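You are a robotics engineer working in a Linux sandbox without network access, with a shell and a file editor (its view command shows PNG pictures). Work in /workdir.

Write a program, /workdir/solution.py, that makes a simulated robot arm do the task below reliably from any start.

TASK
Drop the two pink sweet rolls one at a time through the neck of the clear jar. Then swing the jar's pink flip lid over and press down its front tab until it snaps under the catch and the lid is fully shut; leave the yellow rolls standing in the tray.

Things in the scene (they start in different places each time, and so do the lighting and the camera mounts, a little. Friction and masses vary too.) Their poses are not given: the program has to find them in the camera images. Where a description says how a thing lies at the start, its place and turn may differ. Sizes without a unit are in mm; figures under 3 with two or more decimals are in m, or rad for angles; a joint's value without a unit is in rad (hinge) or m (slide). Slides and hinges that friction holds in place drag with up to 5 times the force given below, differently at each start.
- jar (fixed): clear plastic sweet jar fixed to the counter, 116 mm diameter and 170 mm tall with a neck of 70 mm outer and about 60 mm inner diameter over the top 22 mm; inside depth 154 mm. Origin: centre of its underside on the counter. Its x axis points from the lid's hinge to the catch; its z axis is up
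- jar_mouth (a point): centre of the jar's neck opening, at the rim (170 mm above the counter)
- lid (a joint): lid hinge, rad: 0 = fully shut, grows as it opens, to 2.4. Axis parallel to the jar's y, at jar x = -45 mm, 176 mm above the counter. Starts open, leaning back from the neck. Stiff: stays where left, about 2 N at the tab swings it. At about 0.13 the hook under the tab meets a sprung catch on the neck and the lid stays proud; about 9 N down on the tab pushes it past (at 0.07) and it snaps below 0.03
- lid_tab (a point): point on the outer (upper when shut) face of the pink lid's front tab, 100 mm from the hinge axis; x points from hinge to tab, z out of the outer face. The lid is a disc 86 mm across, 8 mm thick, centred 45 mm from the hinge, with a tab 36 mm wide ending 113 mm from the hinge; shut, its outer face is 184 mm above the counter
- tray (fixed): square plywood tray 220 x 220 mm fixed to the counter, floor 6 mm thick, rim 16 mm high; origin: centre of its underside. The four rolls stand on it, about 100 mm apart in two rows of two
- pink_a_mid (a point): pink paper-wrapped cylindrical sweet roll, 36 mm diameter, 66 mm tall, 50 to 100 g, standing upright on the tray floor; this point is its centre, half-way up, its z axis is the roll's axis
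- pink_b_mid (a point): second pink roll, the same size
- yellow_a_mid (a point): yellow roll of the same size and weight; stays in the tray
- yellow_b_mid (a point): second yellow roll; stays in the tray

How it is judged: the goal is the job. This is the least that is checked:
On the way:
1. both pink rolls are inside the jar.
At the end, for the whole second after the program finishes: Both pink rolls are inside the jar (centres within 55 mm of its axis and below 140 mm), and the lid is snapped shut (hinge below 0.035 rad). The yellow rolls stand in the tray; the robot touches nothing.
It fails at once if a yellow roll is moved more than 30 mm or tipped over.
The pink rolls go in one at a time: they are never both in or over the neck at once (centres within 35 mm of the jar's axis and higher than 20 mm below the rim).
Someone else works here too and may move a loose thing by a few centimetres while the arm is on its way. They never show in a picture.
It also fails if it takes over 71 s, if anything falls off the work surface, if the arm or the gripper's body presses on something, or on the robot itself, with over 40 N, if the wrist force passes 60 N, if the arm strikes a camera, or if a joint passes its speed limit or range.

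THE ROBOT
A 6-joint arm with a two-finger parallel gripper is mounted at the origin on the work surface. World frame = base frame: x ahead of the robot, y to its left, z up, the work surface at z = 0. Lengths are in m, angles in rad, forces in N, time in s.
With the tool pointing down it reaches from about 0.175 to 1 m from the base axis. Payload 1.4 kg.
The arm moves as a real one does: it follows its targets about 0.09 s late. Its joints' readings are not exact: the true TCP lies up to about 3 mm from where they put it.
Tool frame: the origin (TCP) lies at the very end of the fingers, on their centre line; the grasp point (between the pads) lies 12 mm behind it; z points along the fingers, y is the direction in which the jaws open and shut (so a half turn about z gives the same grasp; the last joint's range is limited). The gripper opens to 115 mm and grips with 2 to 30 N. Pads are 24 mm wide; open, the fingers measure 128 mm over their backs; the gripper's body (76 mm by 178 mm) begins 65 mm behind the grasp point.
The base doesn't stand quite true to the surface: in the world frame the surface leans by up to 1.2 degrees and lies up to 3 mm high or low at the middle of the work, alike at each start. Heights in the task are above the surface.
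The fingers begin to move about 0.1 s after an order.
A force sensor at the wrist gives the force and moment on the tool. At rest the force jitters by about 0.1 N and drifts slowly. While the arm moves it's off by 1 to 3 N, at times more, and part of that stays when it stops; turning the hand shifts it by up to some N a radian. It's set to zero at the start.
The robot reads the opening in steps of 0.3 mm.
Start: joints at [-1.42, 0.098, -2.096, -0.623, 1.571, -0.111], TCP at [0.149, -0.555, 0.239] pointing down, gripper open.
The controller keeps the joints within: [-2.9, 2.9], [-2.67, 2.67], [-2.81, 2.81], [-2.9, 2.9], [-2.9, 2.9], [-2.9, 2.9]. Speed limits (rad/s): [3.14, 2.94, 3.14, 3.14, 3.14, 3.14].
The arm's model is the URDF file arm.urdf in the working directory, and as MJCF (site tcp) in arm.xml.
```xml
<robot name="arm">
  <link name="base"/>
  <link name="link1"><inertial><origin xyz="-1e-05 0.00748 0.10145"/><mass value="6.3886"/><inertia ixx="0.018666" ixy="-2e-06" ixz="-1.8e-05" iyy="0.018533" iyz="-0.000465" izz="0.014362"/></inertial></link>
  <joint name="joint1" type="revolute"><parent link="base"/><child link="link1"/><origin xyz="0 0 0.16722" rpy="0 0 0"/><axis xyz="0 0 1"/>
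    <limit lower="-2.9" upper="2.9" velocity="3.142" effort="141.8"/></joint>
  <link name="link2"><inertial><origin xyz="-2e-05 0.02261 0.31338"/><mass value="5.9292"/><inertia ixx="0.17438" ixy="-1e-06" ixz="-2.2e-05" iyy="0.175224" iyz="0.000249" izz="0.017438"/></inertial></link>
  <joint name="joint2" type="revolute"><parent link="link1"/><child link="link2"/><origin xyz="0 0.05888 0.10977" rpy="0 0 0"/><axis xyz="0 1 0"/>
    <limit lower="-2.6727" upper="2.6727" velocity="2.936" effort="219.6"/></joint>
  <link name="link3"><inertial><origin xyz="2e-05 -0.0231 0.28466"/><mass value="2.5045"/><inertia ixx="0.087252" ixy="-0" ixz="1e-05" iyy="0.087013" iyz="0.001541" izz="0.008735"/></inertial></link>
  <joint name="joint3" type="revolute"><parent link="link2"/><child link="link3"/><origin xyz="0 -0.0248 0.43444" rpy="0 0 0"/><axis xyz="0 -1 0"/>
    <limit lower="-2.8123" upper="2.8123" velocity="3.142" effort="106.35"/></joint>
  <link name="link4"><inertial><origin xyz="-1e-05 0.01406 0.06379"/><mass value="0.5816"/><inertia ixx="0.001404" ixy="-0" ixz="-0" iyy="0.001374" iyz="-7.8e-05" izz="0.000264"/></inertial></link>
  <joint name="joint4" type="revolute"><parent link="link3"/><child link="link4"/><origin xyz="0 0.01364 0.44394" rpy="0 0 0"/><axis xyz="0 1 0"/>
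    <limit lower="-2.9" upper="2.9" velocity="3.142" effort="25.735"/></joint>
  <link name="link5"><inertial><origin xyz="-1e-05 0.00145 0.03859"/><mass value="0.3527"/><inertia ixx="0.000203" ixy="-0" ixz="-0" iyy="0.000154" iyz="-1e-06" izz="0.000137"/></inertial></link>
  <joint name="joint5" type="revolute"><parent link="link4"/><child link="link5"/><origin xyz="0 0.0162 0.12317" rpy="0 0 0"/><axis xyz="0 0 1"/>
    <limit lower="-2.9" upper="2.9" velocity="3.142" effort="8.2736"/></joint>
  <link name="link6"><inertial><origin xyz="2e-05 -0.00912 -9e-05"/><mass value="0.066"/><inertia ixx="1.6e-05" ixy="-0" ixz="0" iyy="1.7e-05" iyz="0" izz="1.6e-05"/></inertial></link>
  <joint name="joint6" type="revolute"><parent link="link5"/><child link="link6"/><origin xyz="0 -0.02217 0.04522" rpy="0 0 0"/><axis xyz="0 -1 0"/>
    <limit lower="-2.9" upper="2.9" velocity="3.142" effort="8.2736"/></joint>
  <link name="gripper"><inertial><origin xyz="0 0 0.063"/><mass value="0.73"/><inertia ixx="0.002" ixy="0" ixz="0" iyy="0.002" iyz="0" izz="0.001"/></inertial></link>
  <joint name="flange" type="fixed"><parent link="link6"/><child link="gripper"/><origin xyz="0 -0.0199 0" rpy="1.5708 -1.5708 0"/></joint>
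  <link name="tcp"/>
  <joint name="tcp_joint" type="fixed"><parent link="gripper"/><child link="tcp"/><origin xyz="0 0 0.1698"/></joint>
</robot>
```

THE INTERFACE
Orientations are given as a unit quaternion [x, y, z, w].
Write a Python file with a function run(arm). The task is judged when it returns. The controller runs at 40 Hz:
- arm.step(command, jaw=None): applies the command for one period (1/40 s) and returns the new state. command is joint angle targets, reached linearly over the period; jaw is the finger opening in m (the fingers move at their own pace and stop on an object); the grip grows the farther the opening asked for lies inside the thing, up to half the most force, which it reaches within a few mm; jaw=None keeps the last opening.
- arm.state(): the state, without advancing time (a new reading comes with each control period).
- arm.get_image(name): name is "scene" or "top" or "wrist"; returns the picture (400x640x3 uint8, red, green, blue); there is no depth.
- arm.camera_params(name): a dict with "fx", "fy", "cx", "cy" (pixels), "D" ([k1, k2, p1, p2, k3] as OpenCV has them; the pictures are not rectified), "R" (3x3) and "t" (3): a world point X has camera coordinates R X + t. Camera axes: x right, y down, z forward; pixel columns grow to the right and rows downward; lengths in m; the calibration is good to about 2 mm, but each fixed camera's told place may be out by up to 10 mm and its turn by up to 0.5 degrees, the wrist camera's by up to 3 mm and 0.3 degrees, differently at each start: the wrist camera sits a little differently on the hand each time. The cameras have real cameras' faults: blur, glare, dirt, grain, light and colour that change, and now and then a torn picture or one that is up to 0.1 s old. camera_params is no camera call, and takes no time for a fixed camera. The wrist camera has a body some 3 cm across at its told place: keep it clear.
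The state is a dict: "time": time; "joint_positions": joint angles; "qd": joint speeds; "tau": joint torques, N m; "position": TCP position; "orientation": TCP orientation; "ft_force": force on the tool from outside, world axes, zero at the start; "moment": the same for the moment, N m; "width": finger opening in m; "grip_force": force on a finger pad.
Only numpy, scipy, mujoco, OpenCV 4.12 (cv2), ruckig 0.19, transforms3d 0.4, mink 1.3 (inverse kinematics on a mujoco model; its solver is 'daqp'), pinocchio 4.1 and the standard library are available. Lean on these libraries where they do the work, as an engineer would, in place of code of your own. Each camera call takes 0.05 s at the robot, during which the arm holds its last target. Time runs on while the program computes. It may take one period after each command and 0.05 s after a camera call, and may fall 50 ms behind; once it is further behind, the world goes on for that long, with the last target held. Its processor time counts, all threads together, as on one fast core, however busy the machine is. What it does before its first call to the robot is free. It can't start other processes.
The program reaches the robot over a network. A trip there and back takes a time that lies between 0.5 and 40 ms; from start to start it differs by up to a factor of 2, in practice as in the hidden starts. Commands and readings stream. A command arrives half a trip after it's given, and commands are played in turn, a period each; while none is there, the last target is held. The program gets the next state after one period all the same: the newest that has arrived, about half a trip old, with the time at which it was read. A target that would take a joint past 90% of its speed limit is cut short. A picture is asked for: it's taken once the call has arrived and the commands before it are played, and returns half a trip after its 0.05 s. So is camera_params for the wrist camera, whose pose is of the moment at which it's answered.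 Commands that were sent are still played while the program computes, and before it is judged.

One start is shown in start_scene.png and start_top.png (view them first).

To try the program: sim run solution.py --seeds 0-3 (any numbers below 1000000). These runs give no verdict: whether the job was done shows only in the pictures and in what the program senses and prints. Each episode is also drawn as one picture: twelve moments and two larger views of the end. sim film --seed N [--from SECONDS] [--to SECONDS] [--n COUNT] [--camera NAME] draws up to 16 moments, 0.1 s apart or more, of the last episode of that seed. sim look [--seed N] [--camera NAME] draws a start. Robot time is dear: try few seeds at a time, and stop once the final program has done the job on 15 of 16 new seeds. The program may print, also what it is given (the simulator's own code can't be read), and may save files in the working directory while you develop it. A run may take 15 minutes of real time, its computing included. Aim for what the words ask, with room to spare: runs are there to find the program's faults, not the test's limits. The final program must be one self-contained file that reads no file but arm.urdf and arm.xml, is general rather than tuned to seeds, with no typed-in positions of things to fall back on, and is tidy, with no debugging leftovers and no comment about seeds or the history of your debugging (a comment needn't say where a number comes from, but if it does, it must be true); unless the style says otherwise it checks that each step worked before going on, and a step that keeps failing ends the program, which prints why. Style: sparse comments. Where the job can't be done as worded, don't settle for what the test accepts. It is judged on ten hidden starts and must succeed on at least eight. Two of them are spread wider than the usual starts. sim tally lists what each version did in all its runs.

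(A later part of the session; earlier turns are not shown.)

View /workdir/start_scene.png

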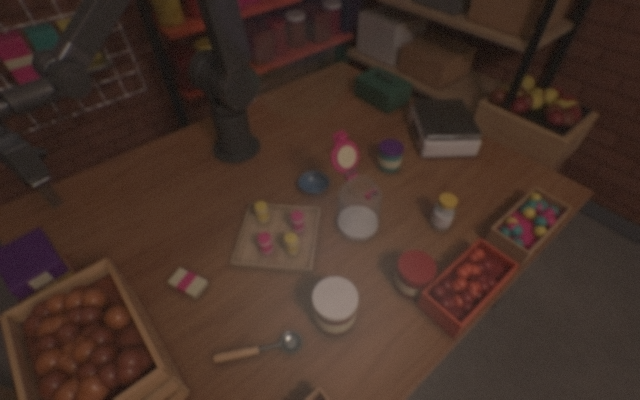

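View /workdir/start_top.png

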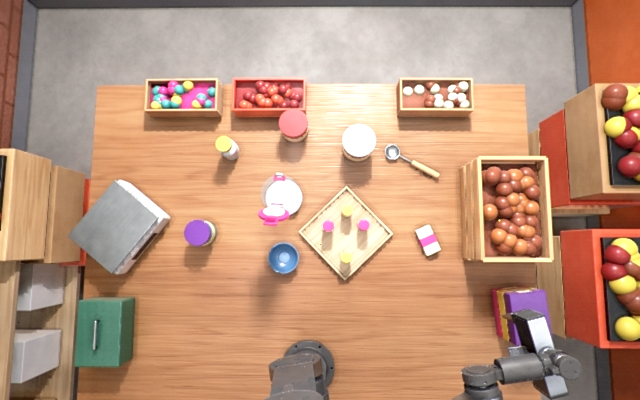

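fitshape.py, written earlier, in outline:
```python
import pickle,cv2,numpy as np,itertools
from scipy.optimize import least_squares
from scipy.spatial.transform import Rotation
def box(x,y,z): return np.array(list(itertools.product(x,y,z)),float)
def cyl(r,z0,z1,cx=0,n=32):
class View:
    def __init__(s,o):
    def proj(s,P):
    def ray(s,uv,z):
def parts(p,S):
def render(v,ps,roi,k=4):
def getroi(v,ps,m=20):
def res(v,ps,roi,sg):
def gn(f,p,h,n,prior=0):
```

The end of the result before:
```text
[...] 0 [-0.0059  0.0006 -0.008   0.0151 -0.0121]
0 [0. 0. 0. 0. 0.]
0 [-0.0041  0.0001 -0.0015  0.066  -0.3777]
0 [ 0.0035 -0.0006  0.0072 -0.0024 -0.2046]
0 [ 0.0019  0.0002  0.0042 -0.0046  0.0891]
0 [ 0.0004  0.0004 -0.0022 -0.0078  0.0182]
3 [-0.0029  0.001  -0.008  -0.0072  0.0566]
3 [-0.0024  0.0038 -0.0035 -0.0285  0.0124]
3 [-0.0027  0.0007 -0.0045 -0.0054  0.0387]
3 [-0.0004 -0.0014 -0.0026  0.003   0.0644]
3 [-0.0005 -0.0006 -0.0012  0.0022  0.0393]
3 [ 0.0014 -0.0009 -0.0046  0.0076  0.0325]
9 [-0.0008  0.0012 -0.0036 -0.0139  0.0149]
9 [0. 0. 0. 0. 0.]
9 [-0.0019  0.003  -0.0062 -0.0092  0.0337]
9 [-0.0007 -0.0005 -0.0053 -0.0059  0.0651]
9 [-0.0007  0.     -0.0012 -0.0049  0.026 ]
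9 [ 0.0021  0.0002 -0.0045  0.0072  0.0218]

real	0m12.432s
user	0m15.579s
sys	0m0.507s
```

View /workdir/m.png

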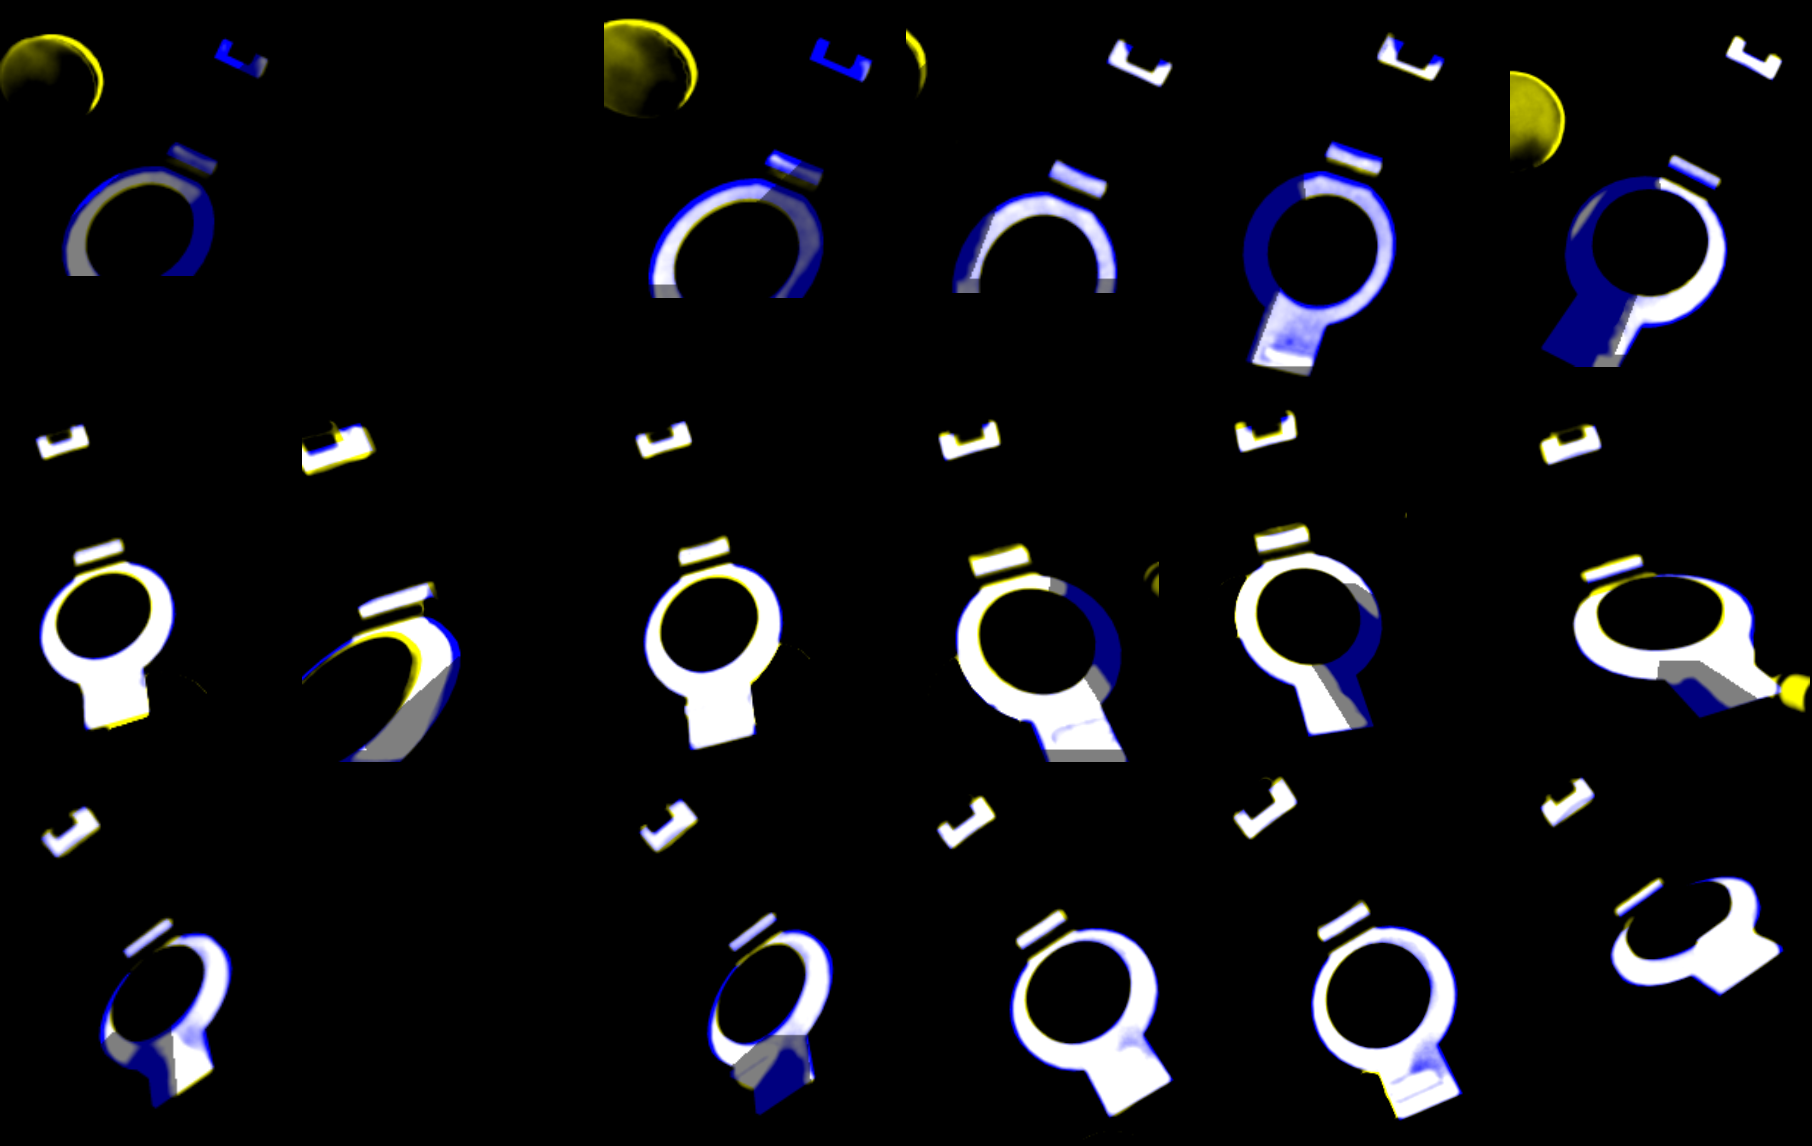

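```bash
cd /workdir; cat > fitroll.py <<'E'
from fitshape import *
D={s:pickle.load(open(f'data/s{s}.pkl','rb')) for s in (0,3,9)}
print([ (o['st']['position'],o['st']['ft_force']) for o in D[3][3:9]])
V={s:[View(o) for o in D[s][3:9]] for s in D}
def tri(vs,uvs):
    f=lambda X:np.concatenate([v.proj(X)-u for v,u in zip(vs,uvs)]); return least_squares(f,[.6,0,.1]).x
v=V[3]
print('white',tri([v[0],v[1],v[2]],[(408,108),(270,33),(427,59)]),'red',tri([v[0],v[2],v[3]],[(293,95),(286,44),(442,42)]),'spice',tri([v[0],v[2],v[3]],[(105,118),(57,74),(202,72)]),'purple',tri([v[0],v[3],v[5]],[(62,278),(147,264),(137,226)]))
def roll(p,S):
    r,a,b,c,d=S; zs=[6,a,b,c,d,72]
    return [(cyl(r,zs[i],zs[i+1],n=24)/1000+p,1-i%2) for i in range(5)]
T=[(0,(313,302)),(0,(243,355)),(9,(380,235)),(9,(452,238)),(3,(340,340))]
S=np.array([18,20,24,54,58.]);P=[]
for s,uv in T:
    p=V[s][1].ray(uv,.072)-[0,0,.072]
    for sg in (3,1.5):
        rois=[getroi(v,roll(p,S),8) for v in V[s]]
        p=gn(lambda p:np.concatenate([res(v,roll(p,S),r,sg) for v,r in zip(V[s],rois)]),p,np.ones(3)*.001,5)
    P.append(p)
rois=[[getroi(v,roll(p,S),6) for v in V[s]] for (s,_),p in zip(T,P)]
z=gn(lambda z:np.concatenate([res(v,roll(z[3*i:3*i+3],z[15:]),r,1.5) for i,(s,_) in enumerate(T) for v,r in zip(V[s],rois[i])]),np.r_[np.ravel(P),S],np.r_[np.ones(15)*.001,np.ones(5)*.7],12)
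print(z[:15].reshape(5,3),z[15:])
cv2.imwrite('m.png',np.vstack([np.hstack([cv2.resize(a,None,fx=4,fy=4,interpolation=cv2.INTER_CUBIC) for a in (v.im[y:y+110,x:x+200,::-1],np.dstack([render(v,roll(z[3*i:3*i+3],z[15:]),(x,y,x+200,y+110))*255,*[v.pink[y:y+110,x:x+200]*255]*2]).astype(np.uint8))]) for v,x,y,i in ((V[0][1],200,260,0),(V[9][1],320,180,2),(V[0][4],440,140,0))]))
E
python fitroll.py
```

View /workdir/m.png

```text
[(array([ 0.6595, -0.0201,  0.4505]), array([-0.499 , -0.0356, -0.0024])), (array([ 0.62  , -0.17  ,  0.2803]), array([-0.469 , -0.122 , -0.1407])), (array([ 0.6594, -0.0201,  0.3791]), array([-0.3332, -0.0045, -0.1073])), (array([0.66  , 0.1396, 0.3595]), array([-0.5672, -0.0662, -0.0693])), (array([0.6599, 0.1397, 0.3306]), array([-0.2557, -0.0465, -0.202 ])), (array([0.5209, 0.14  , 0.3599]), array([-0.4439, -0.2125, -0.156 ]))]
white [ 0.7578 -0.1132  0.0948] red [0.7758 0.0338 0.0823] spice [0.7463 0.2765 0.0915] purple [0.5232 0.3707 0.0728]
[[ 0.5052 -0.144   0.0025]
 [ 0.4466 -0.0708  0.0025]
 [ 0.5806 -0.2123  0.0053]
 [ 0.5768 -0.2811  0.006 ]
 [ 0.467  -0.1711  0.0059]] [15.52    6.5461 30.7778 39.728  62.2807]
```

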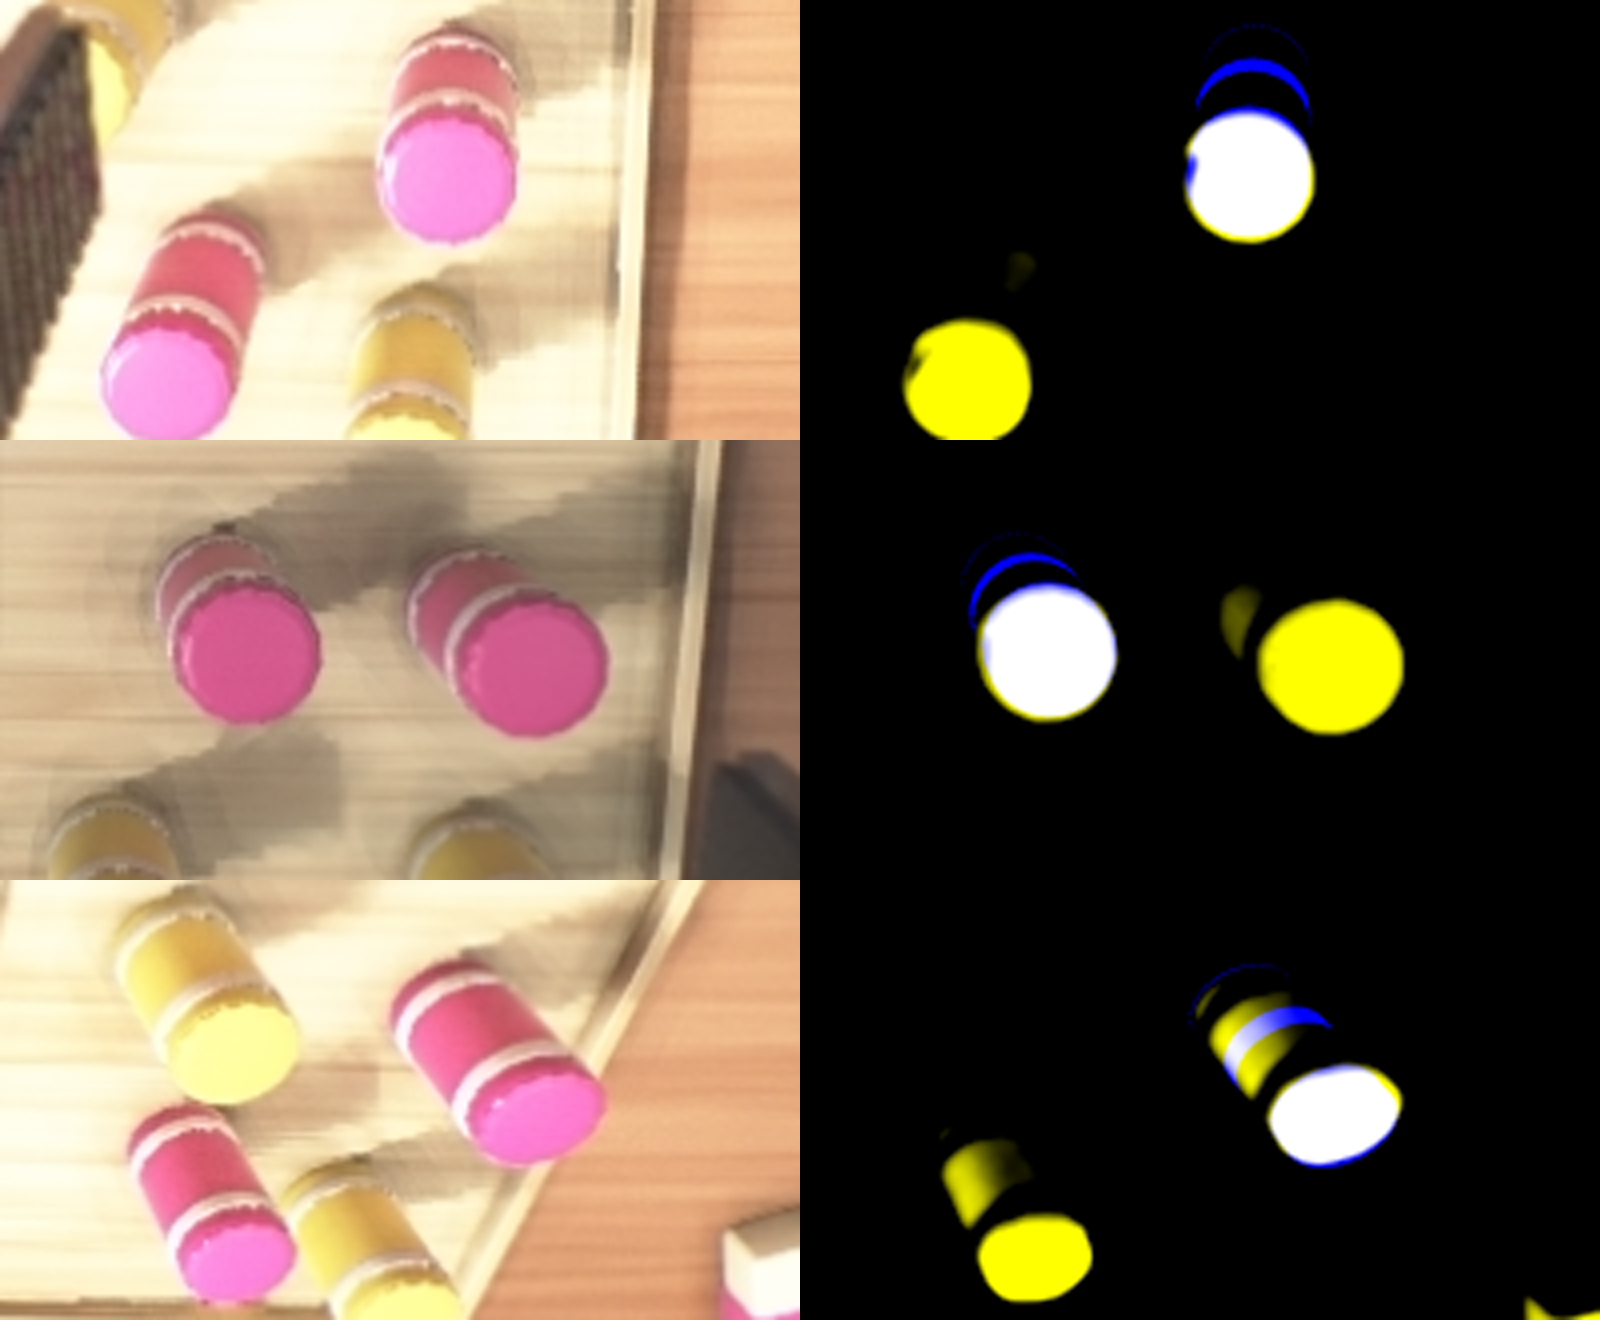

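```bash
cd /workdir; for s in $(seq 16 47); do sim look --seed $s --camera wrist; done >/dev/null; python -c "
import cv2,numpy as np
T=[]
for i in range(17,65):
    im=cv2.imread(f'pics/look_{i}.png'); b,g,r=cv2.split(cv2.GaussianBlur(im.astype(np.float32),(0,0),1.5))
    p=(np.minimum(r,b)-g)/(r+15); q=(.6*b+.4*r-g)/(r+15)
    s=q[220:,:200]; y,x=np.unravel_index(cv2.blur(s,(9,15)).argmax(),s.shape); y+=220
    w=np.s_[170:390,240:470]
    print(i-17,im[y,x,::-1],'p %.2f q %.2f'%(p[y,x],q[y,x]),'wood',np.median(im[w].reshape(-1,3),0)[::-1],'p %.2f q %.2f'%(np.percentile(p[w],98),np.percentile(q[w],98)))
    if i>32:T.append(cv2.resize(im,None,fx=.35,fy=.35,interpolation=cv2.INTER_AREA))
cv2.imwrite('m.png',np.vstack([np.hstack(T[i*8:i*8+8]) for i in range(4)]))"
```

View /workdir/m.png

```text
0 [253 204 248] p 0.16 q 0.17 wood [249. 215. 171.] p -0.08 q 0.00
1 [149  68 105] p 0.22 q 0.33 wood [134. 103.  85.] p -0.09 q 0.02
2 [242 141 179] p 0.15 q 0.25 wood [186. 142. 108.] p -0.11 q 0.01
3 [240 139 183] p 0.17 q 0.27 wood [147. 110.  88.] p -0.12 q 0.02
4 [187  70 116] p 0.23 q 0.37 wood [193. 147. 113.] p -0.11 q 0.00
5 [216  85 135] p 0.22 q 0.36 wood [129.  95.  75.] p -0.07 q 0.02
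6 [215  87 143] p 0.25 q 0.37 wood [181. 136. 105.] p -0.12 q 0.01
7 [241 150 217] p 0.26 q 0.30 wood [150. 127. 111.] p -0.07 q 0.00
8 [171  68 110] p 0.23 q 0.36 wood [184. 136. 106.] p -0.11 q 0.02
9 [246 130 189] p 0.23 q 0.31 wood [171. 136. 116.] p -0.06 q 0.04
10 [219  85 141] p 0.24 q 0.37 wood [210. 156. 123.] p -0.10 q 0.02
11 [219  80 139] p 0.26 q 0.39 wood [201. 154. 114.] p -0.14 q -0.01
12 [195  73 126] p 0.25 q 0.39 wood [133.  97.  72.] p -0.16 q 0.00
13 [242 111 173] p 0.24 q 0.35 wood [182. 139. 111.] p -0.07 q 0.02
14 [251 151 207] p 0.21 q 0.28 wood [191. 141. 113.] p -0.09 q 0.03
15 [253 124 219] p 0.36 q 0.41 wood [213. 165. 140.] p -0.07 q 0.03
16 [234 116 169] p 0.21 q 0.32 wood [170. 122.  93.] p -0.14 q 0.02
17 [216  81 115] p 0.15 q 0.32 wood [141. 104.  74.] p -0.15 q -0.01
18 [136  57  86] p 0.19 q 0.32 wood [117.  96.  82.] p -0.04 q 0.01
19 [196  79 128] p 0.23 q 0.36 wood [121.  89.  64.] p -0.15 q -0.00
20 [129  45  84] p 0.26 q 0.39 wood [129.  95.  75.] p -0.12 q 0.02
21 [191  82 118] p 0.18 q 0.32 wood [133.  93.  69.] p -0.14 q 0.02
22 [188  98 136] p 0.19 q 0.29 wood [127.  93.  77.] p -0.09 q 0.04
23 [255 152 233] p 0.30 q 0.36 wood [243. 196. 152.] p -0.14 q 0.00
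24 [255 186 248] p 0.21 q 0.25 wood [253. 222. 175.] p -0.12 q -0.03
25 [241  97 148] p 0.20 q 0.34 wood [195. 137.  97.] p -0.17 q 0.00
26 [173  83 112] p 0.16 q 0.29 wood [179. 146. 123.] p -0.06 q 0.01
27 [252 122 195] p 0.27 q 0.36 wood [207. 147. 117.] p -0.11 q 0.04
28 [241 197 217] p 0.08 q 0.11 wood [158. 121.  99.] p 0.00 q 0.05
29 [180  83 115] p 0.15 q 0.29 wood [183. 138.  99.] p -0.09 q -0.00
30 [236  88 159] p 0.28 q 0.41 wood [195. 136. 102.] p -0.15 q 0.03
31 [149  51  84] p 0.20 q 0.36 wood [127.  94.  67.] p -0.13 q -0.00
32 [221  97 140] p 0.18 q 0.32 wood [152. 112.  86.] p -0.13 q 0.01
33 [181  71 113] p 0.21 q 0.35 wood [187. 142. 107.] p -0.11 q -0.00
34 [251 117 177] p 0.22 q 0.34 wood [217. 160. 106.] p -0.22 q -0.03
35 [221  88 138] p 0.21 q 0.35 wood [240. 198. 149.] p -0.09 q -0.02
36 [254 135 210] p 0.28 q 0.34 wood [220. 158. 108.] p -0.18 q -0.00
37 [255 138 223] p 0.31 q 0.36 wood [223. 172. 133.] p -0.13 q 0.01
38 [241 100 162] p 0.24 q 0.37 wood [192. 138.  97.] p -0.19 q -0.01
39 [245 124 175] p 0.20 q 0.30 wood [189. 136.  97.] p -0.18 q -0.01
40 [245 107 176] p 0.27 q 0.37 wood [169. 126. 101.] p -0.05 q 0.02
41 [219  81 138] p 0.25 q 0.38 wood [142.  96.  74.] p -0.13 q 0.04
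42 [251 146 213] p 0.25 q 0.31 wood [204. 148. 114.] p -0.10 q 0.03
43 [199  79 128] p 0.23 q 0.36 wood [202. 157. 124.] p -0.11 q 0.00
44 [205  91 132] p 0.19 q 0.32 wood [134. 104.  77.] p -0.15 q -0.01
45 [219  98 153] p 0.24 q 0.35 wood [207. 173. 160.] p -0.01 q 0.04
46 [236  93 158] p 0.26 q 0.38 wood [196. 155. 126.] p -0.07 q 0.00
47 [254 207 229] p 0.08 q 0.12 wood [176. 127. 101.] p -0.11 q 0.03
```

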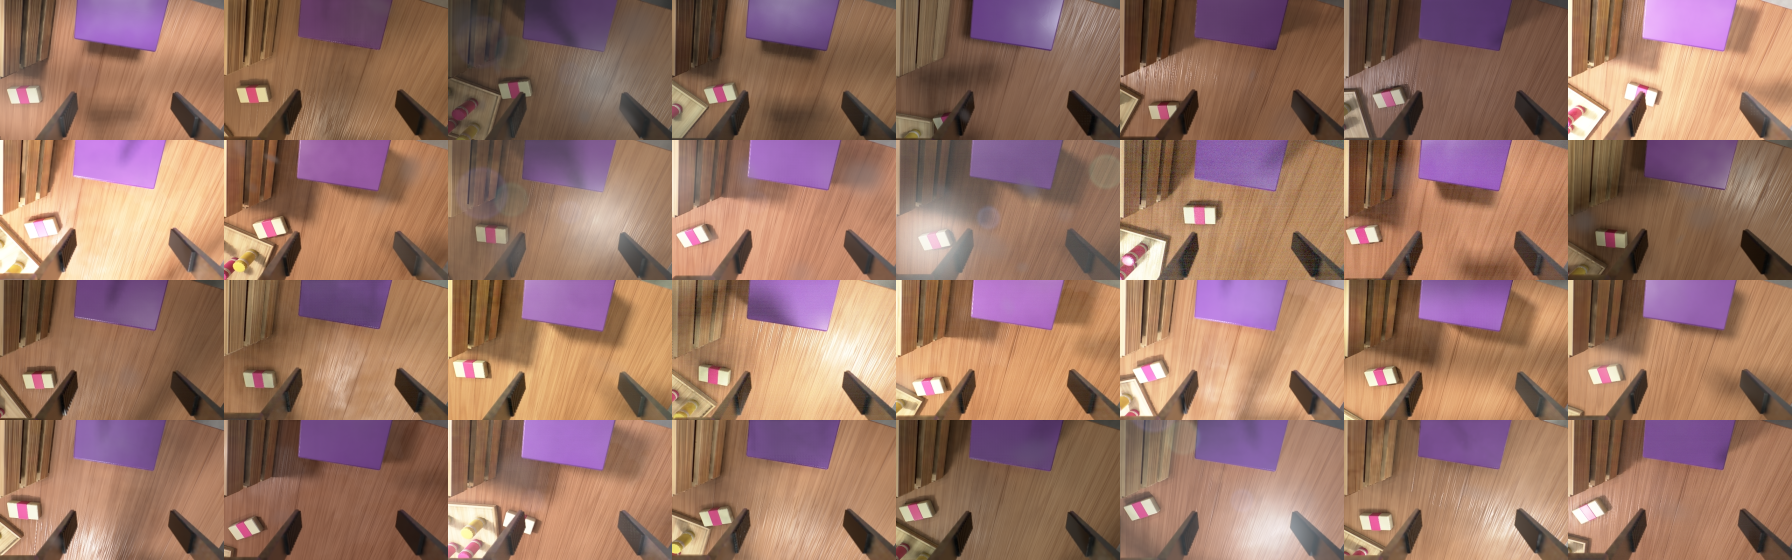

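```bash
cd /workdir; cat > solution.py <<'E'
"""Drop the two pink rolls into the jar, then swing its lid over and snap it shut."""
import itertools
from dataclasses import dataclass

import cv2
import mujoco
import numpy as np
from scipy.spatial.transform import Rotation

cv2.setNumThreads(1)

DT = 1 / 40
UP = np.array([0.0, 0.0, 1.0])
TRIES = 3

RIM = 0.170
HINGE = np.array([-0.045, 0.0, 0.176])
LID_THICKNESS, TAB_END = 0.008, 0.113
ROLL_TOP, ROLL_RADIUS = 0.072, 0.018

JAW_OPEN, JAW_AROUND, JAW_GRIP, JAW_RELEASE, JAW_SHUT = 0.115, 0.066, 0.020, 0.052, 0.003
PAD_HALF_WIDTH = 0.012
GRASP_DEPTH = 0.026
TRAVEL_HEIGHT = 0.345
PRESS_FORCE = 25.0


class Failure(Exception):
    pass


def log(robot, text):
    print(f"[{robot.state['time']:5.1f} s] {text}")


def turn(axis, angle):
    return Rotation.from_euler(axis, angle).as_matrix()


def ramp(value, low, high):
    return np.clip((value - low) / (high - low), 0, 1)


def wrap(angle):
    return (angle + np.pi) % (2 * np.pi) - np.pi


# ---------------------------------------------------------------- motion

def pose(position, yaw, lean=0.0):
    """Tool pose (x, y, z, yaw, lean): yaw points to the camera's side, lean tips the hand that way."""
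    return np.array([*position, yaw, lean])


def tool_rotation(yaw, lean):
    return Rotation.from_euler("ZYX", [yaw, lean, np.pi]).as_matrix()


class Robot:
    def __init__(self, arm):
        self.model = mujoco.MjModel.from_xml_path("arm.xml")
        self.data = mujoco.MjData(self.model)
        self.site = self.model.site("tcp").id
        self.arm = arm
        self.state = arm.state()
        self.q = np.array(self.state["joint_positions"])
        position, rotation = self.forward(self.q)
        self.pose = pose(position, np.arctan2(rotation[1, 0], rotation[0, 0]))

    def forward(self, q):
        self.data.qpos[:] = q
        mujoco.mj_kinematics(self.model, self.data)
        mujoco.mj_comPos(self.model, self.data)
        return self.data.site_xpos[self.site].copy(), self.data.site_xmat[self.site].reshape(3, 3).copy()

    def inverse(self, target):
        q, jacobian, wanted = self.q.copy(), np.zeros((6, 6)), tool_rotation(*target[3:])
        for _ in range(20):
            position, rotation = self.forward(q)
            error = np.r_[target[:3] - position, Rotation.from_matrix(wanted @ rotation.T).as_rotvec()]
            if error @ error < 1e-10 and np.all(np.abs(q) < self.model.jnt_range[:, 1] - 0.03):
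                return q
            mujoco.mj_jacSite(self.model, self.data, jacobian[:3], jacobian[3:], self.site)
            q += np.linalg.solve(jacobian.T @ jacobian + 1e-6 * np.eye(6), jacobian.T @ error)
        raise Failure(f"the pose {np.round(target, 3)} is out of reach")

    @property
    def force(self):
        return np.array(self.state["ft_force"])

    @property
    def position(self):
        return np.array(self.state["position"])

    def step(self, target, jaw=None):
        self.q, self.pose = self.inverse(target), np.array(target)
        self.state = self.arm.step(self.q, jaw)

    def hold(self, seconds, jaw=None):
        for _ in range(round(seconds / DT)):
            self.step(self.pose, jaw)

    def follow(self, path, seconds, jaw=None, guard=np.inf):
        """Track path(0..1) with minimum jerk; stop and return False if the force changes by guard."""
        steps, unloaded = int(np.ceil(seconds / DT)), self.force
        settling = 5 if guard < np.inf else 0
        for i in range(1, steps + settling + 1):
            u = min(i / steps, 1)
            self.step(path(u ** 3 * (10 - 15 * u + 6 * u * u)), jaw)
            if np.linalg.norm(self.force - unloaded) > guard:
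                self.step(pose(self.position, *self.pose[3:]))
                return False
        return True

    def move(self, target, speed=0.35, jaw=None, guard=np.inf):
        start = self.pose
        change = target - start
        distance, angle = np.linalg.norm(change[:3]), np.linalg.norm(change[3:])
        swing = abs(change[3] - wrap(np.arctan2(target[1], target[0]) - np.arctan2(start[1], start[0])))
        seconds = max(distance / speed, 1.9 * np.sqrt(distance), max(angle, swing), np.sqrt(angle), 0.25)
        return self.follow(lambda u: start + u * change, seconds, jaw, guard)

    def rise_to(self, height, jaw=None):
        if self.pose[2] < height:
            self.move(pose([*self.pose[:2], height], *self.pose[3:]), jaw=jaw)

    def fly_to(self, target, jaw=None):
        """Reach target by way of a height that clears the open lid."""
        self.rise_to(TRAVEL_HEIGHT - 0.02)
        self.move(pose([*target[:2], max(target[2], TRAVEL_HEIGHT - 0.02)], *target[3:]), jaw=jaw)
        if target[2] < self.pose[2]:
            self.move(target)

    def look(self):
        self.hold(0.25)
        # The median of three pictures takes out a torn one.
        a, b, c = (self.arm.get_image("wrist") for _ in range(3))
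        image = np.maximum(np.minimum(a, b), np.minimum(np.maximum(a, b), c))
        camera = self.arm.camera_params("wrist")
        self.state = self.arm.state()
        return View(image, camera, self.state)


# ---------------------------------------------------------------- vision

def box(x, y, z):
    return np.array(list(itertools.product(x, y, z))) / 1000


def cylinder(radius, z0, z1, x=0.0):
    angles = np.linspace(0, 2 * np.pi, 24, endpoint=False)
    return np.array([[x + radius * np.cos(a), radius * np.sin(a), z] for z in (z0, z1) for a in angles]) / 1000


# Shapes are lists of (corners of a convex part, whether it is pink), sizes in mm, drawn in order.
NECK_PARTS = [(box((34, 48), (-16.5, 16.5), (161, 166)), True),
              (box((43, 56), (-8, 8), (166, 171)), False),
              (box((-48, -35.5), (-16, 16), (166, 174.5)), True)]
LID_PARTS = [(cylinder(43, 0, 8, x=45), True),
             (box((80, 113), (-18, 18), (3, 8)), True),
             (cylinder(3.5, -21, 21)[:, [0, 2, 1]], False),
             (cylinder(30, -6, 0, x=45), False),
             (box((99, 104), (-13, 13), (-18, 0)), True)]
ROLL_PARTS = [(cylinder(17.5, low, high), i % 2 == 0)
              for i, (low, high) in enumerate(itertools.pairwise((6, 15, 20, 58, 63, 72)))]


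@dataclass
class Jar:
    x: float
    y: float
    z: float
    yaw: float
    lid: float

    def point(self, local):
        return np.asarray(local) @ turn("z", self.yaw).T + [self.x, self.y, self.z]

    def lid_point(self, local, angle):
        """World position of a point given along the lid from its hinge, sideways and outwards."""
        return self.point(np.asarray(local) @ turn("y", -angle).T + HINGE)

    def shape(self):
        yawed, origin = turn("z", self.yaw).T, np.array([self.x, self.y, self.z])
        swung = turn("y", -self.lid).T
        lid_parts = LID_PARTS if self.lid > 1 else LID_PARTS[::-1]
        return ([(corners @ yawed + origin, pink) for corners, pink in NECK_PARTS]
                + [((corners @ swung + HINGE) @ yawed + origin, pink) for corners, pink in lid_parts])


def jar_shape(values):
    return Jar(*values).shape()


def roll_shape(foot):
    """foot is the point on the counter below the roll's axis."""
    return [(corners + foot, pink) for corners, pink in ROLL_PARTS]


class View:
    """An undistorted wrist picture as soft colour masks, with a mask of the pixels to be trusted."""

    def __init__(self, image, camera, state):
        self.K = np.array([[camera["fx"], 0, camera["cx"]], [0, camera["fy"], camera["cy"]], [0, 0, 1]])
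        self.R, self.t = np.array(camera["R"]), np.array(camera["t"])
        self.size = np.array(image.shape[1::-1])
        image = cv2.undistort(image, self.K, np.array(camera["D"]))
        r, g, b = cv2.split(cv2.GaussianBlur(image.astype(np.float32), (0, 0), 0.8))
        level = r + 15
        reddish = ramp((0.6 * b + 0.4 * r - g) / level, 0.05, 0.16) * ramp(b / (r + 1), 1.15, 1.03)
        self.colour = {"roll": reddish,
                       "lid": reddish * ramp((b - g) / level, 0.01, 0.10),
                       "yellow": (np.minimum(r, g) - b) / level * ramp(g / (r + 1), 0.65, 0.8)}
        self.valid = (np.minimum(g, b) < 245).astype(np.float32)
        self.valid[-8:] = 0
        hand, half = Rotation.from_quat(state["orientation"]).as_matrix(), 500 * state["width"]
        for side in (-1, 1):
            finger = np.vstack([box((-14, 14), (side * (half - 3), side * (half + 10)), (3,)),
                                box((-18, 18), (side * (half - 3), side * (half + 19)), (-80,))])
            self.hide(finger @ hand.T + state["position"])

    def project(self, points):
        rays = (points @ self.R.T + self.t) @ self.K.T
        return rays[..., :2] / np.maximum(rays[..., 2:], 0.02)

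    def at_height(self, pixel, height):
        eye, ray = -self.R.T @ self.t, self.R.T @ np.linalg.solve(self.K, [*pixel, 1])
        return eye + ray * (height - eye[2]) / ray[2]

    def hide(self, corners):
        cv2.fillConvexPoly(self.valid, cv2.convexHull(self.project(corners).astype(np.int32)), 0)

    def sample(self, colour, points):
        """Colour and validity at the pixels of world points of shape (rows, columns, 3)."""
        pixels = self.project(points).astype(np.float32)
        return [cv2.remap(mask, pixels, None, cv2.INTER_LINEAR) for mask in (self.colour[colour], self.valid)]

    def window(self, shape, margin):
        pixels = self.project(np.vstack([corners for corners, _ in shape]))
        low = np.clip(pixels.min(0) - margin, 0, self.size - 4).astype(int)
        high = np.clip(pixels.max(0) + margin, 4, self.size).astype(int)
        return np.s_[low[1]:high[1], low[0]:high[0]]

    def draw(self, shape, window, fine=3):
        rows, columns = window
        corner, size = np.array([columns.start, rows.start]), (columns.stop - columns.start, rows.stop - rows.start)
        canvas = np.zeros((size[1] * fine, size[0] * fine), np.uint8)
        for corners, pink in shape:
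            pixels = (self.project(corners) - corner + 0.5) * fine - 0.5
            cv2.fillConvexPoly(canvas, cv2.convexHull(np.round(pixels * 16).astype(np.int32)), 255 * pink, shift=4)
        return cv2.resize(canvas, size, interpolation=cv2.INTER_AREA).astype(np.float32) / 255


def fit(views, colour, shape_of, values, nudges, blurs):
    """Adjust values until the drawn shape matches the pictures; those with no nudge stay fixed."""
    values = np.array(values, float)
    nudges = np.diag(nudges)[np.flatnonzero(nudges)]
    for blur in blurs:
        windows = [view.window(shape_of(values), 3 * blur + 3) for view in views]
        stride = max(1, int(blur))

        def mismatch(trial):
            shape = shape_of(trial)
            return np.concatenate([
                cv2.GaussianBlur((view.draw(shape, w) - view.colour[colour][w]) * view.valid[w], (0, 0), blur)
                [::stride, ::stride].ravel() for view, w in zip(views, windows)])

        error = mismatch(values)
        slopes = np.array([mismatch(values + nudge) - error for nudge in nudges], float)
        for _ in range(4):
            weighted = slopes / (1 + (error / 0.4) ** 2)
            values -= np.linalg.solve(weighted @ slopes.T + 0.01 * np.eye(len(nudges)), weighted @ error) @ nudges
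            error = mismatch(values)
    return values


def overlap(views, colour, shape, margin=5):
    """Intersection over union of the drawn and the seen pink, in and just around the shape."""
    both = either = whole = 0.0
    for view in views:
        window = view.window(shape, margin + 1)
        drawn, seen = view.draw(shape, window), view.colour[colour][window]
        near = cv2.dilate(drawn, cv2.getStructuringElement(cv2.MORPH_ELLIPSE, (2 * margin + 1,) * 2))
        weight = near * view.valid[window]
        both += (np.minimum(drawn, seen) * weight).sum()
        either += (np.maximum(drawn, seen) * weight).sum()
        whole += drawn.sum()
    return both / max(either, 0.4 * whole, 1)


def fit_jar(views, jar, blurs):
    jar = Jar(*fit(views, "lid", jar_shape, list(vars(jar).values()), [0.001, 0.001, 0.002, 0.02, 0.02], blurs))
    jar.yaw = wrap(jar.yaw)
    return jar, overlap(views, "lid", jar.shape())


def lid_guesses(views):
    """Rough jar poses around each large pink patch, best first, scored on the lid's ring and tab."""
    around = np.linspace(0, 2 * np.pi, 12, endpoint=False)
    ring = [[[0.045 + r * np.cos(a), r * np.sin(a), 0] for a in around] for r in (0.037, 0.015, 0.056)]
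    pink = np.array(ring[0] + [[u, v, 0] for u in (0.095, 0.106) for v in (-0.01, 0.01)])
    plain = np.array(ring[1] + ring[2][2:-1])
    weights = np.r_[np.full(len(pink), 1 / len(pink)), np.full(len(plain), -1 / len(plain))]
    turns = list(itertools.product(np.linspace(-np.pi, np.pi, 24, endpoint=False), (1.8, 2.05, 2.3)))
    points = np.array([Jar(0, 0, 0, yaw, lid).lid_point(np.vstack([pink, plain]), lid) for yaw, lid in turns])
    middles = points[:, :12].mean(1) * [1, 1, 0]
    shifts = np.array(list(itertools.product(np.arange(-3, 4) * 0.008, np.arange(-3, 4) * 0.008, [0])))
    guesses = []
    for view in views:
        _, _, stats, centres = cv2.connectedComponentsWithStats((view.colour["lid"] > 0.5).astype(np.uint8))
        for patch in 1 + np.argsort(-stats[1:, cv2.CC_STAT_AREA])[:5]:
            origins = (view.at_height(centres[patch], 0.22) * [1, 1, 0] + shifts)[:, None] - middles
            cloud = (origins[:, :, None] + points).reshape(-1, len(weights), 3)
            score = sum(np.multiply(*other.sample("lid", cloud)) @ weights for other in views)
            i, j = np.unravel_index(score.argmax(), origins.shape[:2])
            guesses.append((score.max(), Jar(*origins[i, j], *turns[j])))
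    return [jar for _, jar in sorted(guesses, key=lambda guess: -guess[0])]


def find_jar(views):
    fits = [fit_jar(views, guess, (4, 2.5, 1.5)) for guess in lid_guesses(views)[:3]]
    fits = [(jar, match) for jar, match in fits if match > 0.5 and abs(jar.z) < 0.025]
    return max(fits, key=lambda found: found[1])[0] if fits else None


def round_spots(views, colour, centre, reach, count):
    """Feet of the roll-sized spots that stand out most in all views at the height of a roll's top."""
    pitch = 0.003
    offsets = np.arange(-reach - 0.03, reach + 0.03, pitch)
    feet = centre + np.stack([*np.meshgrid(offsets, offsets), np.zeros((len(offsets),) * 2)], -1)
    samples = [view.sample(colour, feet + (ROLL_TOP - 0.004) * UP) for view in views]
    common = np.min([np.where(valid > 0.5, value, np.inf) for value, valid in samples], 0)
    known = np.isfinite(common).astype(np.float32)
    common = np.where(known, common, 0).astype(np.float32)
    radius = np.hypot(*np.mgrid[-10:11, -10:11]) * pitch

    def mean_over(kernel):
        kernel = (kernel / kernel.sum()).astype(np.float32)
        return cv2.filter2D(common, -1, kernel) / np.maximum(cv2.filter2D(known, -1, kernel), 0.6)

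    score = mean_over(radius < 0.016) - mean_over((radius > 0.022) & (radius < 0.030))
    score[np.linalg.norm(feet - centre, axis=-1) > reach] = 0
    spots = []
    while len(spots) < count and score.max() > 0.05:
        spots.append(feet[np.unravel_index(score.argmax(), score.shape)])
        score[np.linalg.norm(feet - spots[-1], axis=-1) < 0.03] = 0
    return spots


def find_pink_rolls(views, centre, reach, count):
    """Feet of the standing pink rolls near centre, best first; their height is found from several views only."""
    nudges = [0.001, 0.001, 0.002 if len(views) > 1 else 0]
    found = []
    for spot in round_spots(views, "roll", centre, reach, count):
        foot = fit(views, "roll", roll_shape, spot, nudges, (4, 2, 1.2))
        match = overlap(views, "roll", roll_shape(foot))
        if match > 0.55 and abs(foot[2]) < 0.018:
            found.append((match, foot))
    rolls = []
    for _, foot in sorted(found, key=lambda roll: -roll[0]):
        if all(np.linalg.norm(foot - other) > 0.03 for other in rolls):
            rolls.append(foot)
    return rolls


def hide_jar(view, jar):
    view.hide(np.vstack([corners for corners, _ in jar.shape()]))


# ---------------------------------------------------------------- the job

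def survey(robot):
    """Scan the counter ahead of the robot until the jar and the four rolls are found."""
    robot.rise_to(TRAVEL_HEIGHT + 0.02, JAW_SHUT)
    middle, missing = np.array([0.55, 0.0, 0.0]), None
    for stations in ([(0.60, -0.16), (0.60, 0.12)], [(0.70, 0.22), (0.70, -0.22)], [(0.46, -0.25), (0.46, 0.25)]):
        views = []
        for x, y in stations:
            robot.move(pose([x, y, 0.48], 0.0))
            views.append(robot.look())
        jar = find_jar(views)
        if jar is None:
            missing = "the jar"
            continue
        masks = [view.valid.copy() for view in views]
        for view in views:
            hide_jar(view, jar)
        pinks = find_pink_rolls(views, middle, 0.5, 8)
        pairs = [pair for pair in itertools.combinations(pinks, 2) if np.linalg.norm(pair[0] - pair[1]) < 0.22]
        if not pairs:
            missing = "the two pink rolls"
            continue
        yellows = round_spots(views, "yellow", np.mean(pairs[0], 0), 0.16, 2)
        if len(yellows) < 2:
            missing = "the two yellow rolls"
            continue
        for view, mask in zip(views, masks):
            view.valid = mask
        return jar, list(pairs[0]), yellows, views
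    raise Failure(f"could not find {missing}")


def measure_jar(robot, jar, views):
    """Refine the jar's pose from close by, with the hand turned as it will be for the drop."""
    for side in (0.0, 0.04, -0.04):
        close = []
        for local, lean in (([-0.03, side, TRAVEL_HEIGHT], 0.0), ([0.04, side, TRAVEL_HEIGHT - 0.01], 0.4)):
            robot.move(pose(jar.point(local), jar.yaw, lean), jaw=JAW_OPEN)
            close.append(robot.look())
        refined, _ = fit_jar(views + close, jar, (4, 2, 1.5))
        match = overlap(close, "lid", refined.shape())
        if match > 0.6 and abs(refined.z) < 0.02:
            log(robot, f"jar at {np.round(refined.point([0, 0, 0]), 4)}, turned {refined.yaw:.2f}, "
                       f"lid at {refined.lid:.2f}, match {match:.2f}")
            return refined
    raise Failure("the jar does not match its model from close by")


def grasp_yaws(foot, neighbours, jar):
    """Hand turns, best first, by how well the fingers clear the other rolls and the body clears the jar."""
    def gap(points, yaw, half_size):
        local = ((np.array(points) - foot) @ turn("z", yaw))[:, :2]
        return np.linalg.norm(np.maximum(np.abs(local) - half_size, 0), axis=1).min()

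    def merit(yaw):
        fingers = gap(neighbours, yaw, [0.014, JAW_AROUND / 2 + 0.012]) - ROLL_RADIUS
        hand = min(gap([jar.point([0, 0, 0])], yaw, [0.038, 0.089]) - 0.058,
                   gap(jar.lid_point([[0.045, 0, 0], [0.09, 0, 0]], jar.lid), yaw, [0.038, 0.089]) - 0.043)
        camera = np.linalg.norm((foot + turn("z", yaw) @ [0.083, 0, 0] - jar.point([-0.03, 0, 0]))[:2]) - 0.11
        return min(fingers, hand, camera, 0.03) - 0.004 * abs(yaw - jar.yaw)

    return sorted(np.arctan2(foot[1], foot[0]) + np.linspace(-1.7, 1.7, 35), key=merit, reverse=True)


def sight_rolls(robot, jar, foot, reach):
    """The pink rolls now standing within reach of foot, nearest first."""
    view = robot.look()
    hide_jar(view, jar)
    rolls = [roll for roll in find_pink_rolls([view], foot, reach, 4)
             if np.linalg.norm((roll - jar.point([0, 0, 0]))[:2]) > 0.07]
    return sorted(rolls, key=lambda roll: np.linalg.norm(roll - foot))


def above(foot, clearance, yaw):
    return pose(foot + (ROLL_TOP + clearance) * UP, yaw)


def holding(robot):
    return abs(robot.state["width"] - 2 * ROLL_RADIUS) < 0.005 and robot.state["grip_force"] > 2


def close_in(robot, jar, foot, yaw):
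    """Bring the open fingers around the roll, looking again on the way in case it has been moved."""
    for clearance, tolerance, speed in ((0.016, 0.008, 0.15), (-GRASP_DEPTH, 0.007, 0.04)):
        if not robot.move(above(foot, clearance, yaw), speed, JAW_AROUND, guard=7):
            return foot, "the fingers met something on the way down"
        rolls = sight_rolls(robot, jar, foot, 0.06)
        if not rolls:
            return foot, "lost sight of the roll"
        moved, foot = np.linalg.norm(rolls[0] - foot), rolls[0]
        if moved > tolerance:
            return foot, f"the roll is {1000 * moved:.0f} mm from where it was"
    return foot, None


def pick(robot, jar, pinks, yellows):
    """Lift pinks[0] to travel height, and keep the places in pinks up to date."""
    yaw = grasp_yaws(pinks[0], pinks[1:] + yellows, jar)[0]
    robot.fly_to(above(pinks[0], 0.13, yaw), JAW_OPEN)
    for _ in range(TRIES + 2):
        seen = sight_rolls(robot, jar, pinks[0], 0.2)
        if len(seen) >= len(pinks):
            pinks[:] = min(itertools.permutations(seen, len(pinks)),
                           key=lambda order: np.linalg.norm(np.subtract(order, pinks), axis=1).sum())
        elif seen and np.linalg.norm(seen[0] - pinks[0]) < 0.07:
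            if np.linalg.norm(seen[0] - pinks[1]) < np.linalg.norm(seen[0] - pinks[0]):
                pinks.reverse()
            pinks[0] = seen[0]
        else:
            log(robot, "the roll is not in sight; looking from another side")
            yaw += 0.6 if yaw < np.arctan2(pinks[0][1], pinks[0][0]) else -0.6
            robot.move(above(pinks[0], 0.2, yaw))
            continue
        yaw = grasp_yaws(pinks[0], pinks[1:] + yellows, jar)[0]
        if abs(yaw - robot.pose[3]) > 0.25 or np.linalg.norm(robot.pose[:2] - pinks[0][:2]) > 0.02:
            robot.move(above(pinks[0], robot.pose[2] - pinks[0][2] - ROLL_TOP, yaw), jaw=JAW_AROUND)
        pinks[0], problem = close_in(robot, jar, pinks[0], yaw)
        if problem is None:
            robot.hold(0.7, JAW_GRIP)
            if holding(robot):
                robot.rise_to(TRAVEL_HEIGHT)
                if holding(robot):
                    return
            problem = "the roll is not between the fingers"
            robot.hold(0.5, JAW_AROUND)
        log(robot, f"{problem}; trying again")
        robot.rise_to(ROLL_TOP + 0.13)
        robot.move(above(pinks[0], 0.13, yaw), jaw=JAW_OPEN)
    raise Failure("could not pick up a pink roll")


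def pink_in_jar(robot, jar):
    """Pink areas, in m^2, that show through the jar's body and above its mouth."""
    view = robot.look()
    for corners, _ in jar.shape():
        view.hide(corners + 0.25 * (corners - corners.mean(0)))
    areas = []
    for corners, colour in ((cylinder(50, 20, 110), "roll"), (cylinder(16, 175, 200), "lid")):
        shape = [(jar.point(corners), True)]
        window = view.window(shape, 1)
        pixels = (view.draw(shape, window) * view.valid[window] * view.colour[colour][window]).sum()
        depth = (view.R @ shape[0][0].mean(0) + view.t)[2]
        areas.append(pixels * (depth / view.K[0, 0]) ** 2)
    return areas


def drop(robot, jar):
    """Lower the held roll half-way into the neck and let go."""
    robot.fly_to(pose(jar.point([0, 0, TRAVEL_HEIGHT]), jar.yaw))
    hover = RIM + (ROLL_TOP - 0.006 - GRASP_DEPTH) + 0.012
    for x, y in ((0, 0), (0.008, 0), (-0.008, 0), (0, 0.008), (0, -0.008)):
        robot.move(pose(jar.point([x, y, hover]), jar.yaw))
        robot.hold(0.15)
        if not holding(robot):
            raise Failure("the roll slipped out of the fingers")
        if robot.move(pose(jar.point([x, y, RIM + 0.010]), jar.yaw), 0.04, guard=5):
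            break
        log(robot, "the roll met the rim; trying beside it")
        robot.rise_to(jar.z + hover)
    else:
        raise Failure("the roll does not go into the neck")
    robot.hold(0.6, JAW_RELEASE)
    robot.move(pose(jar.point([0, 0, TRAVEL_HEIGHT]), jar.yaw), jaw=JAW_OPEN)
    inside, on_top = pink_in_jar(robot, jar)
    log(robot, f"pink inside {inside*1e6:.0f} top {on_top*1e6:.0f}")
    if inside < 3e-4:
        raise Failure("no roll shows inside the jar after the drop")


def pushing_pose(jar, angle):
    """Pose at which the shut fingers touch the lid at this angle: on the tab's end, then on its outer face."""
    overhang = np.interp(angle, [0.2, 1.2], [0.008, 0.020])
    if angle > np.pi / 2:
        corner = jar.lid_point([TAB_END, 0, LID_THICKNESS], angle) - overhang * UP
    else:
        corner = jar.lid_point([TAB_END - overhang, 0, LID_THICKNESS], angle)
    return pose(corner - turn("z", jar.yaw) @ [PAD_HALF_WIDTH, 0, 0], jar.yaw)


def swing_lid(robot, jar, end=0.27):
    start = pushing_pose(jar, jar.lid)
    behind = start - np.r_[turn("z", jar.yaw) @ [0.02, 0, 0], 0, 0]
    robot.fly_to(pose([*behind[:2], TRAVEL_HEIGHT - 0.02], jar.yaw), JAW_SHUT)
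    if not robot.move(behind, 0.08, guard=7):
        raise Failure("the fingers met something behind the lid")

    def path(u):
        return pushing_pose(jar, jar.lid + u * (end - jar.lid)) + (behind - start) * ramp(u, 0.15, 0.0)

    if not robot.follow(path, 3.5, guard=30):
        raise Failure("the lid does not swing")


def press(robot, unloaded, force, floor):
    """Go down until the fingers are held up with this force; return their height, or None at floor."""
    steady = 0
    for _ in range(round(8 / DT)):
        pushing = robot.force[2] - unloaded
        steady = steady + 1 if pushing > 0.85 * force else 0
        if steady >= 10:
            return robot.position[2]
        if robot.position[2] < floor:
            break
        speed = np.clip(0.0006 * (force - pushing), -0.02, 0.012)
        robot.step(robot.pose - [0, 0, speed * DT, 0, 0])
    return None


def lid_angle(robot, jar):
    """The nearly shut lid's angle, seen from the front."""
    robot.rise_to(jar.z + 0.235)
    robot.move(pose(jar.point([0.10, 0, 0.235]), jar.yaw, 0.55), jaw=JAW_OPEN)
    views = [robot.look()]
    shut = Jar(*fit(views, "lid", jar_shape, [jar.x, jar.y, jar.z, jar.yaw, 0.06], [0, 0, 0, 0, 0.02], (4, 2, 1.5)))
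    return shut.lid, overlap(views, "lid", shut.shape())


def shut_lid(robot, jar):
    unloaded = robot.force[2]
    swing_lid(robot, jar)
    tab = jar.lid_point([0.096, 0, LID_THICKNESS], 0.0)
    robot.move(pose(tab + 0.022 * UP, jar.yaw))
    log(robot, f"before {lid_angle(robot, jar)}")
    robot.move(pose(tab + 0.045 * UP, jar.yaw), jaw=JAW_SHUT)
    robot.move(pose(tab + 0.022 * UP, jar.yaw))
    height = press(robot, unloaded, PRESS_FORCE, tab[2] - 0.012)
    log(robot, f"pressed {height} {tab}")
    log(robot, f"after {lid_angle(robot, jar)}")


def run(arm):
    robot = Robot(arm)
    try:
        jar, pinks, yellows, views = survey(robot)
        log(robot, f"pink rolls at {np.round(pinks, 3).tolist()}, yellow at {np.round(yellows, 3).tolist()}")
        jar = measure_jar(robot, jar, views)
        while pinks:
            pick(robot, jar, pinks, yellows)
            drop(robot, jar)
            pinks.pop(0)
        shut_lid(robot, jar)
        log(robot, "done")
    except Failure as why:
        log(robot, f"stopped: {why}")
        robot.rise_to(TRAVEL_HEIGHT)
    robot.hold(0.2)
E
cat > off.py <<'E'
import pickle,time,numpy as np,cv2
import solution as S
np.set_printoptions(precision=4,suppress=True,linewidth=160)
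for s in (0,3,9):
    D=pickle.load(open(f'data/s{s}.pkl','rb')); V=[S.View(o['im'],o['cam'],o['st']) for o in D[3:9]]
    vs=[V[0],V[3]]; t=time.time(); j=S.find_jar(vs); print(j,time.time()-t, j and S.overlap(vs,'lid',j.shape()))
    t=time.time(); print(S.fit_jar(V,j,(4,2,1.5)),time.time()-t)
    for v in V:S.hide_jar(v,j)
    t=time.time(); p=S.find_pink_rolls(vs,np.array([.55,0,0]),.5,8); print(p,time.time()-t)
    for sp in S.round_spots(vs,'roll',np.array([.55,0,0]),.5,8):
        f=S.fit(vs,'roll',S.roll_shape,sp,[.001,.001,.002],(4,2,1.2)); print('  ',sp,f,S.overlap(vs,'roll',S.roll_shape(f)))
    print('y',S.round_spots(vs,'yellow',np.mean(p[:2],0),.16,3))
    q=S.find_pink_rolls([V[1]],p[0],.2,4);print(q,[S.overlap([V[1]],'roll',S.roll_shape(f)) for f in q])
E
OMP_NUM_THREADS=1 python off.py
```

```text
None 0.25620150566101074 None
Traceback (most recent call last):
  File "/workdir/off.py", line 7, in <module>
    t=time.time(); print(S.fit_jar(V,j,(4,2,1.5)),time.time()-t)
                         ~~~~~~~~~^^^^^^^^^^^^^^^
  File "/workdir/solution.py", line 292, in fit_jar
    jar = Jar(*fit(views, "lid", jar_shape, list(vars(jar).values()), [0.001, 0.001, 0.002, 0.02, 0.02], blurs))
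                                                 ~~~~^^^^^
TypeError: vars() argument must have __dict__ attribute
```

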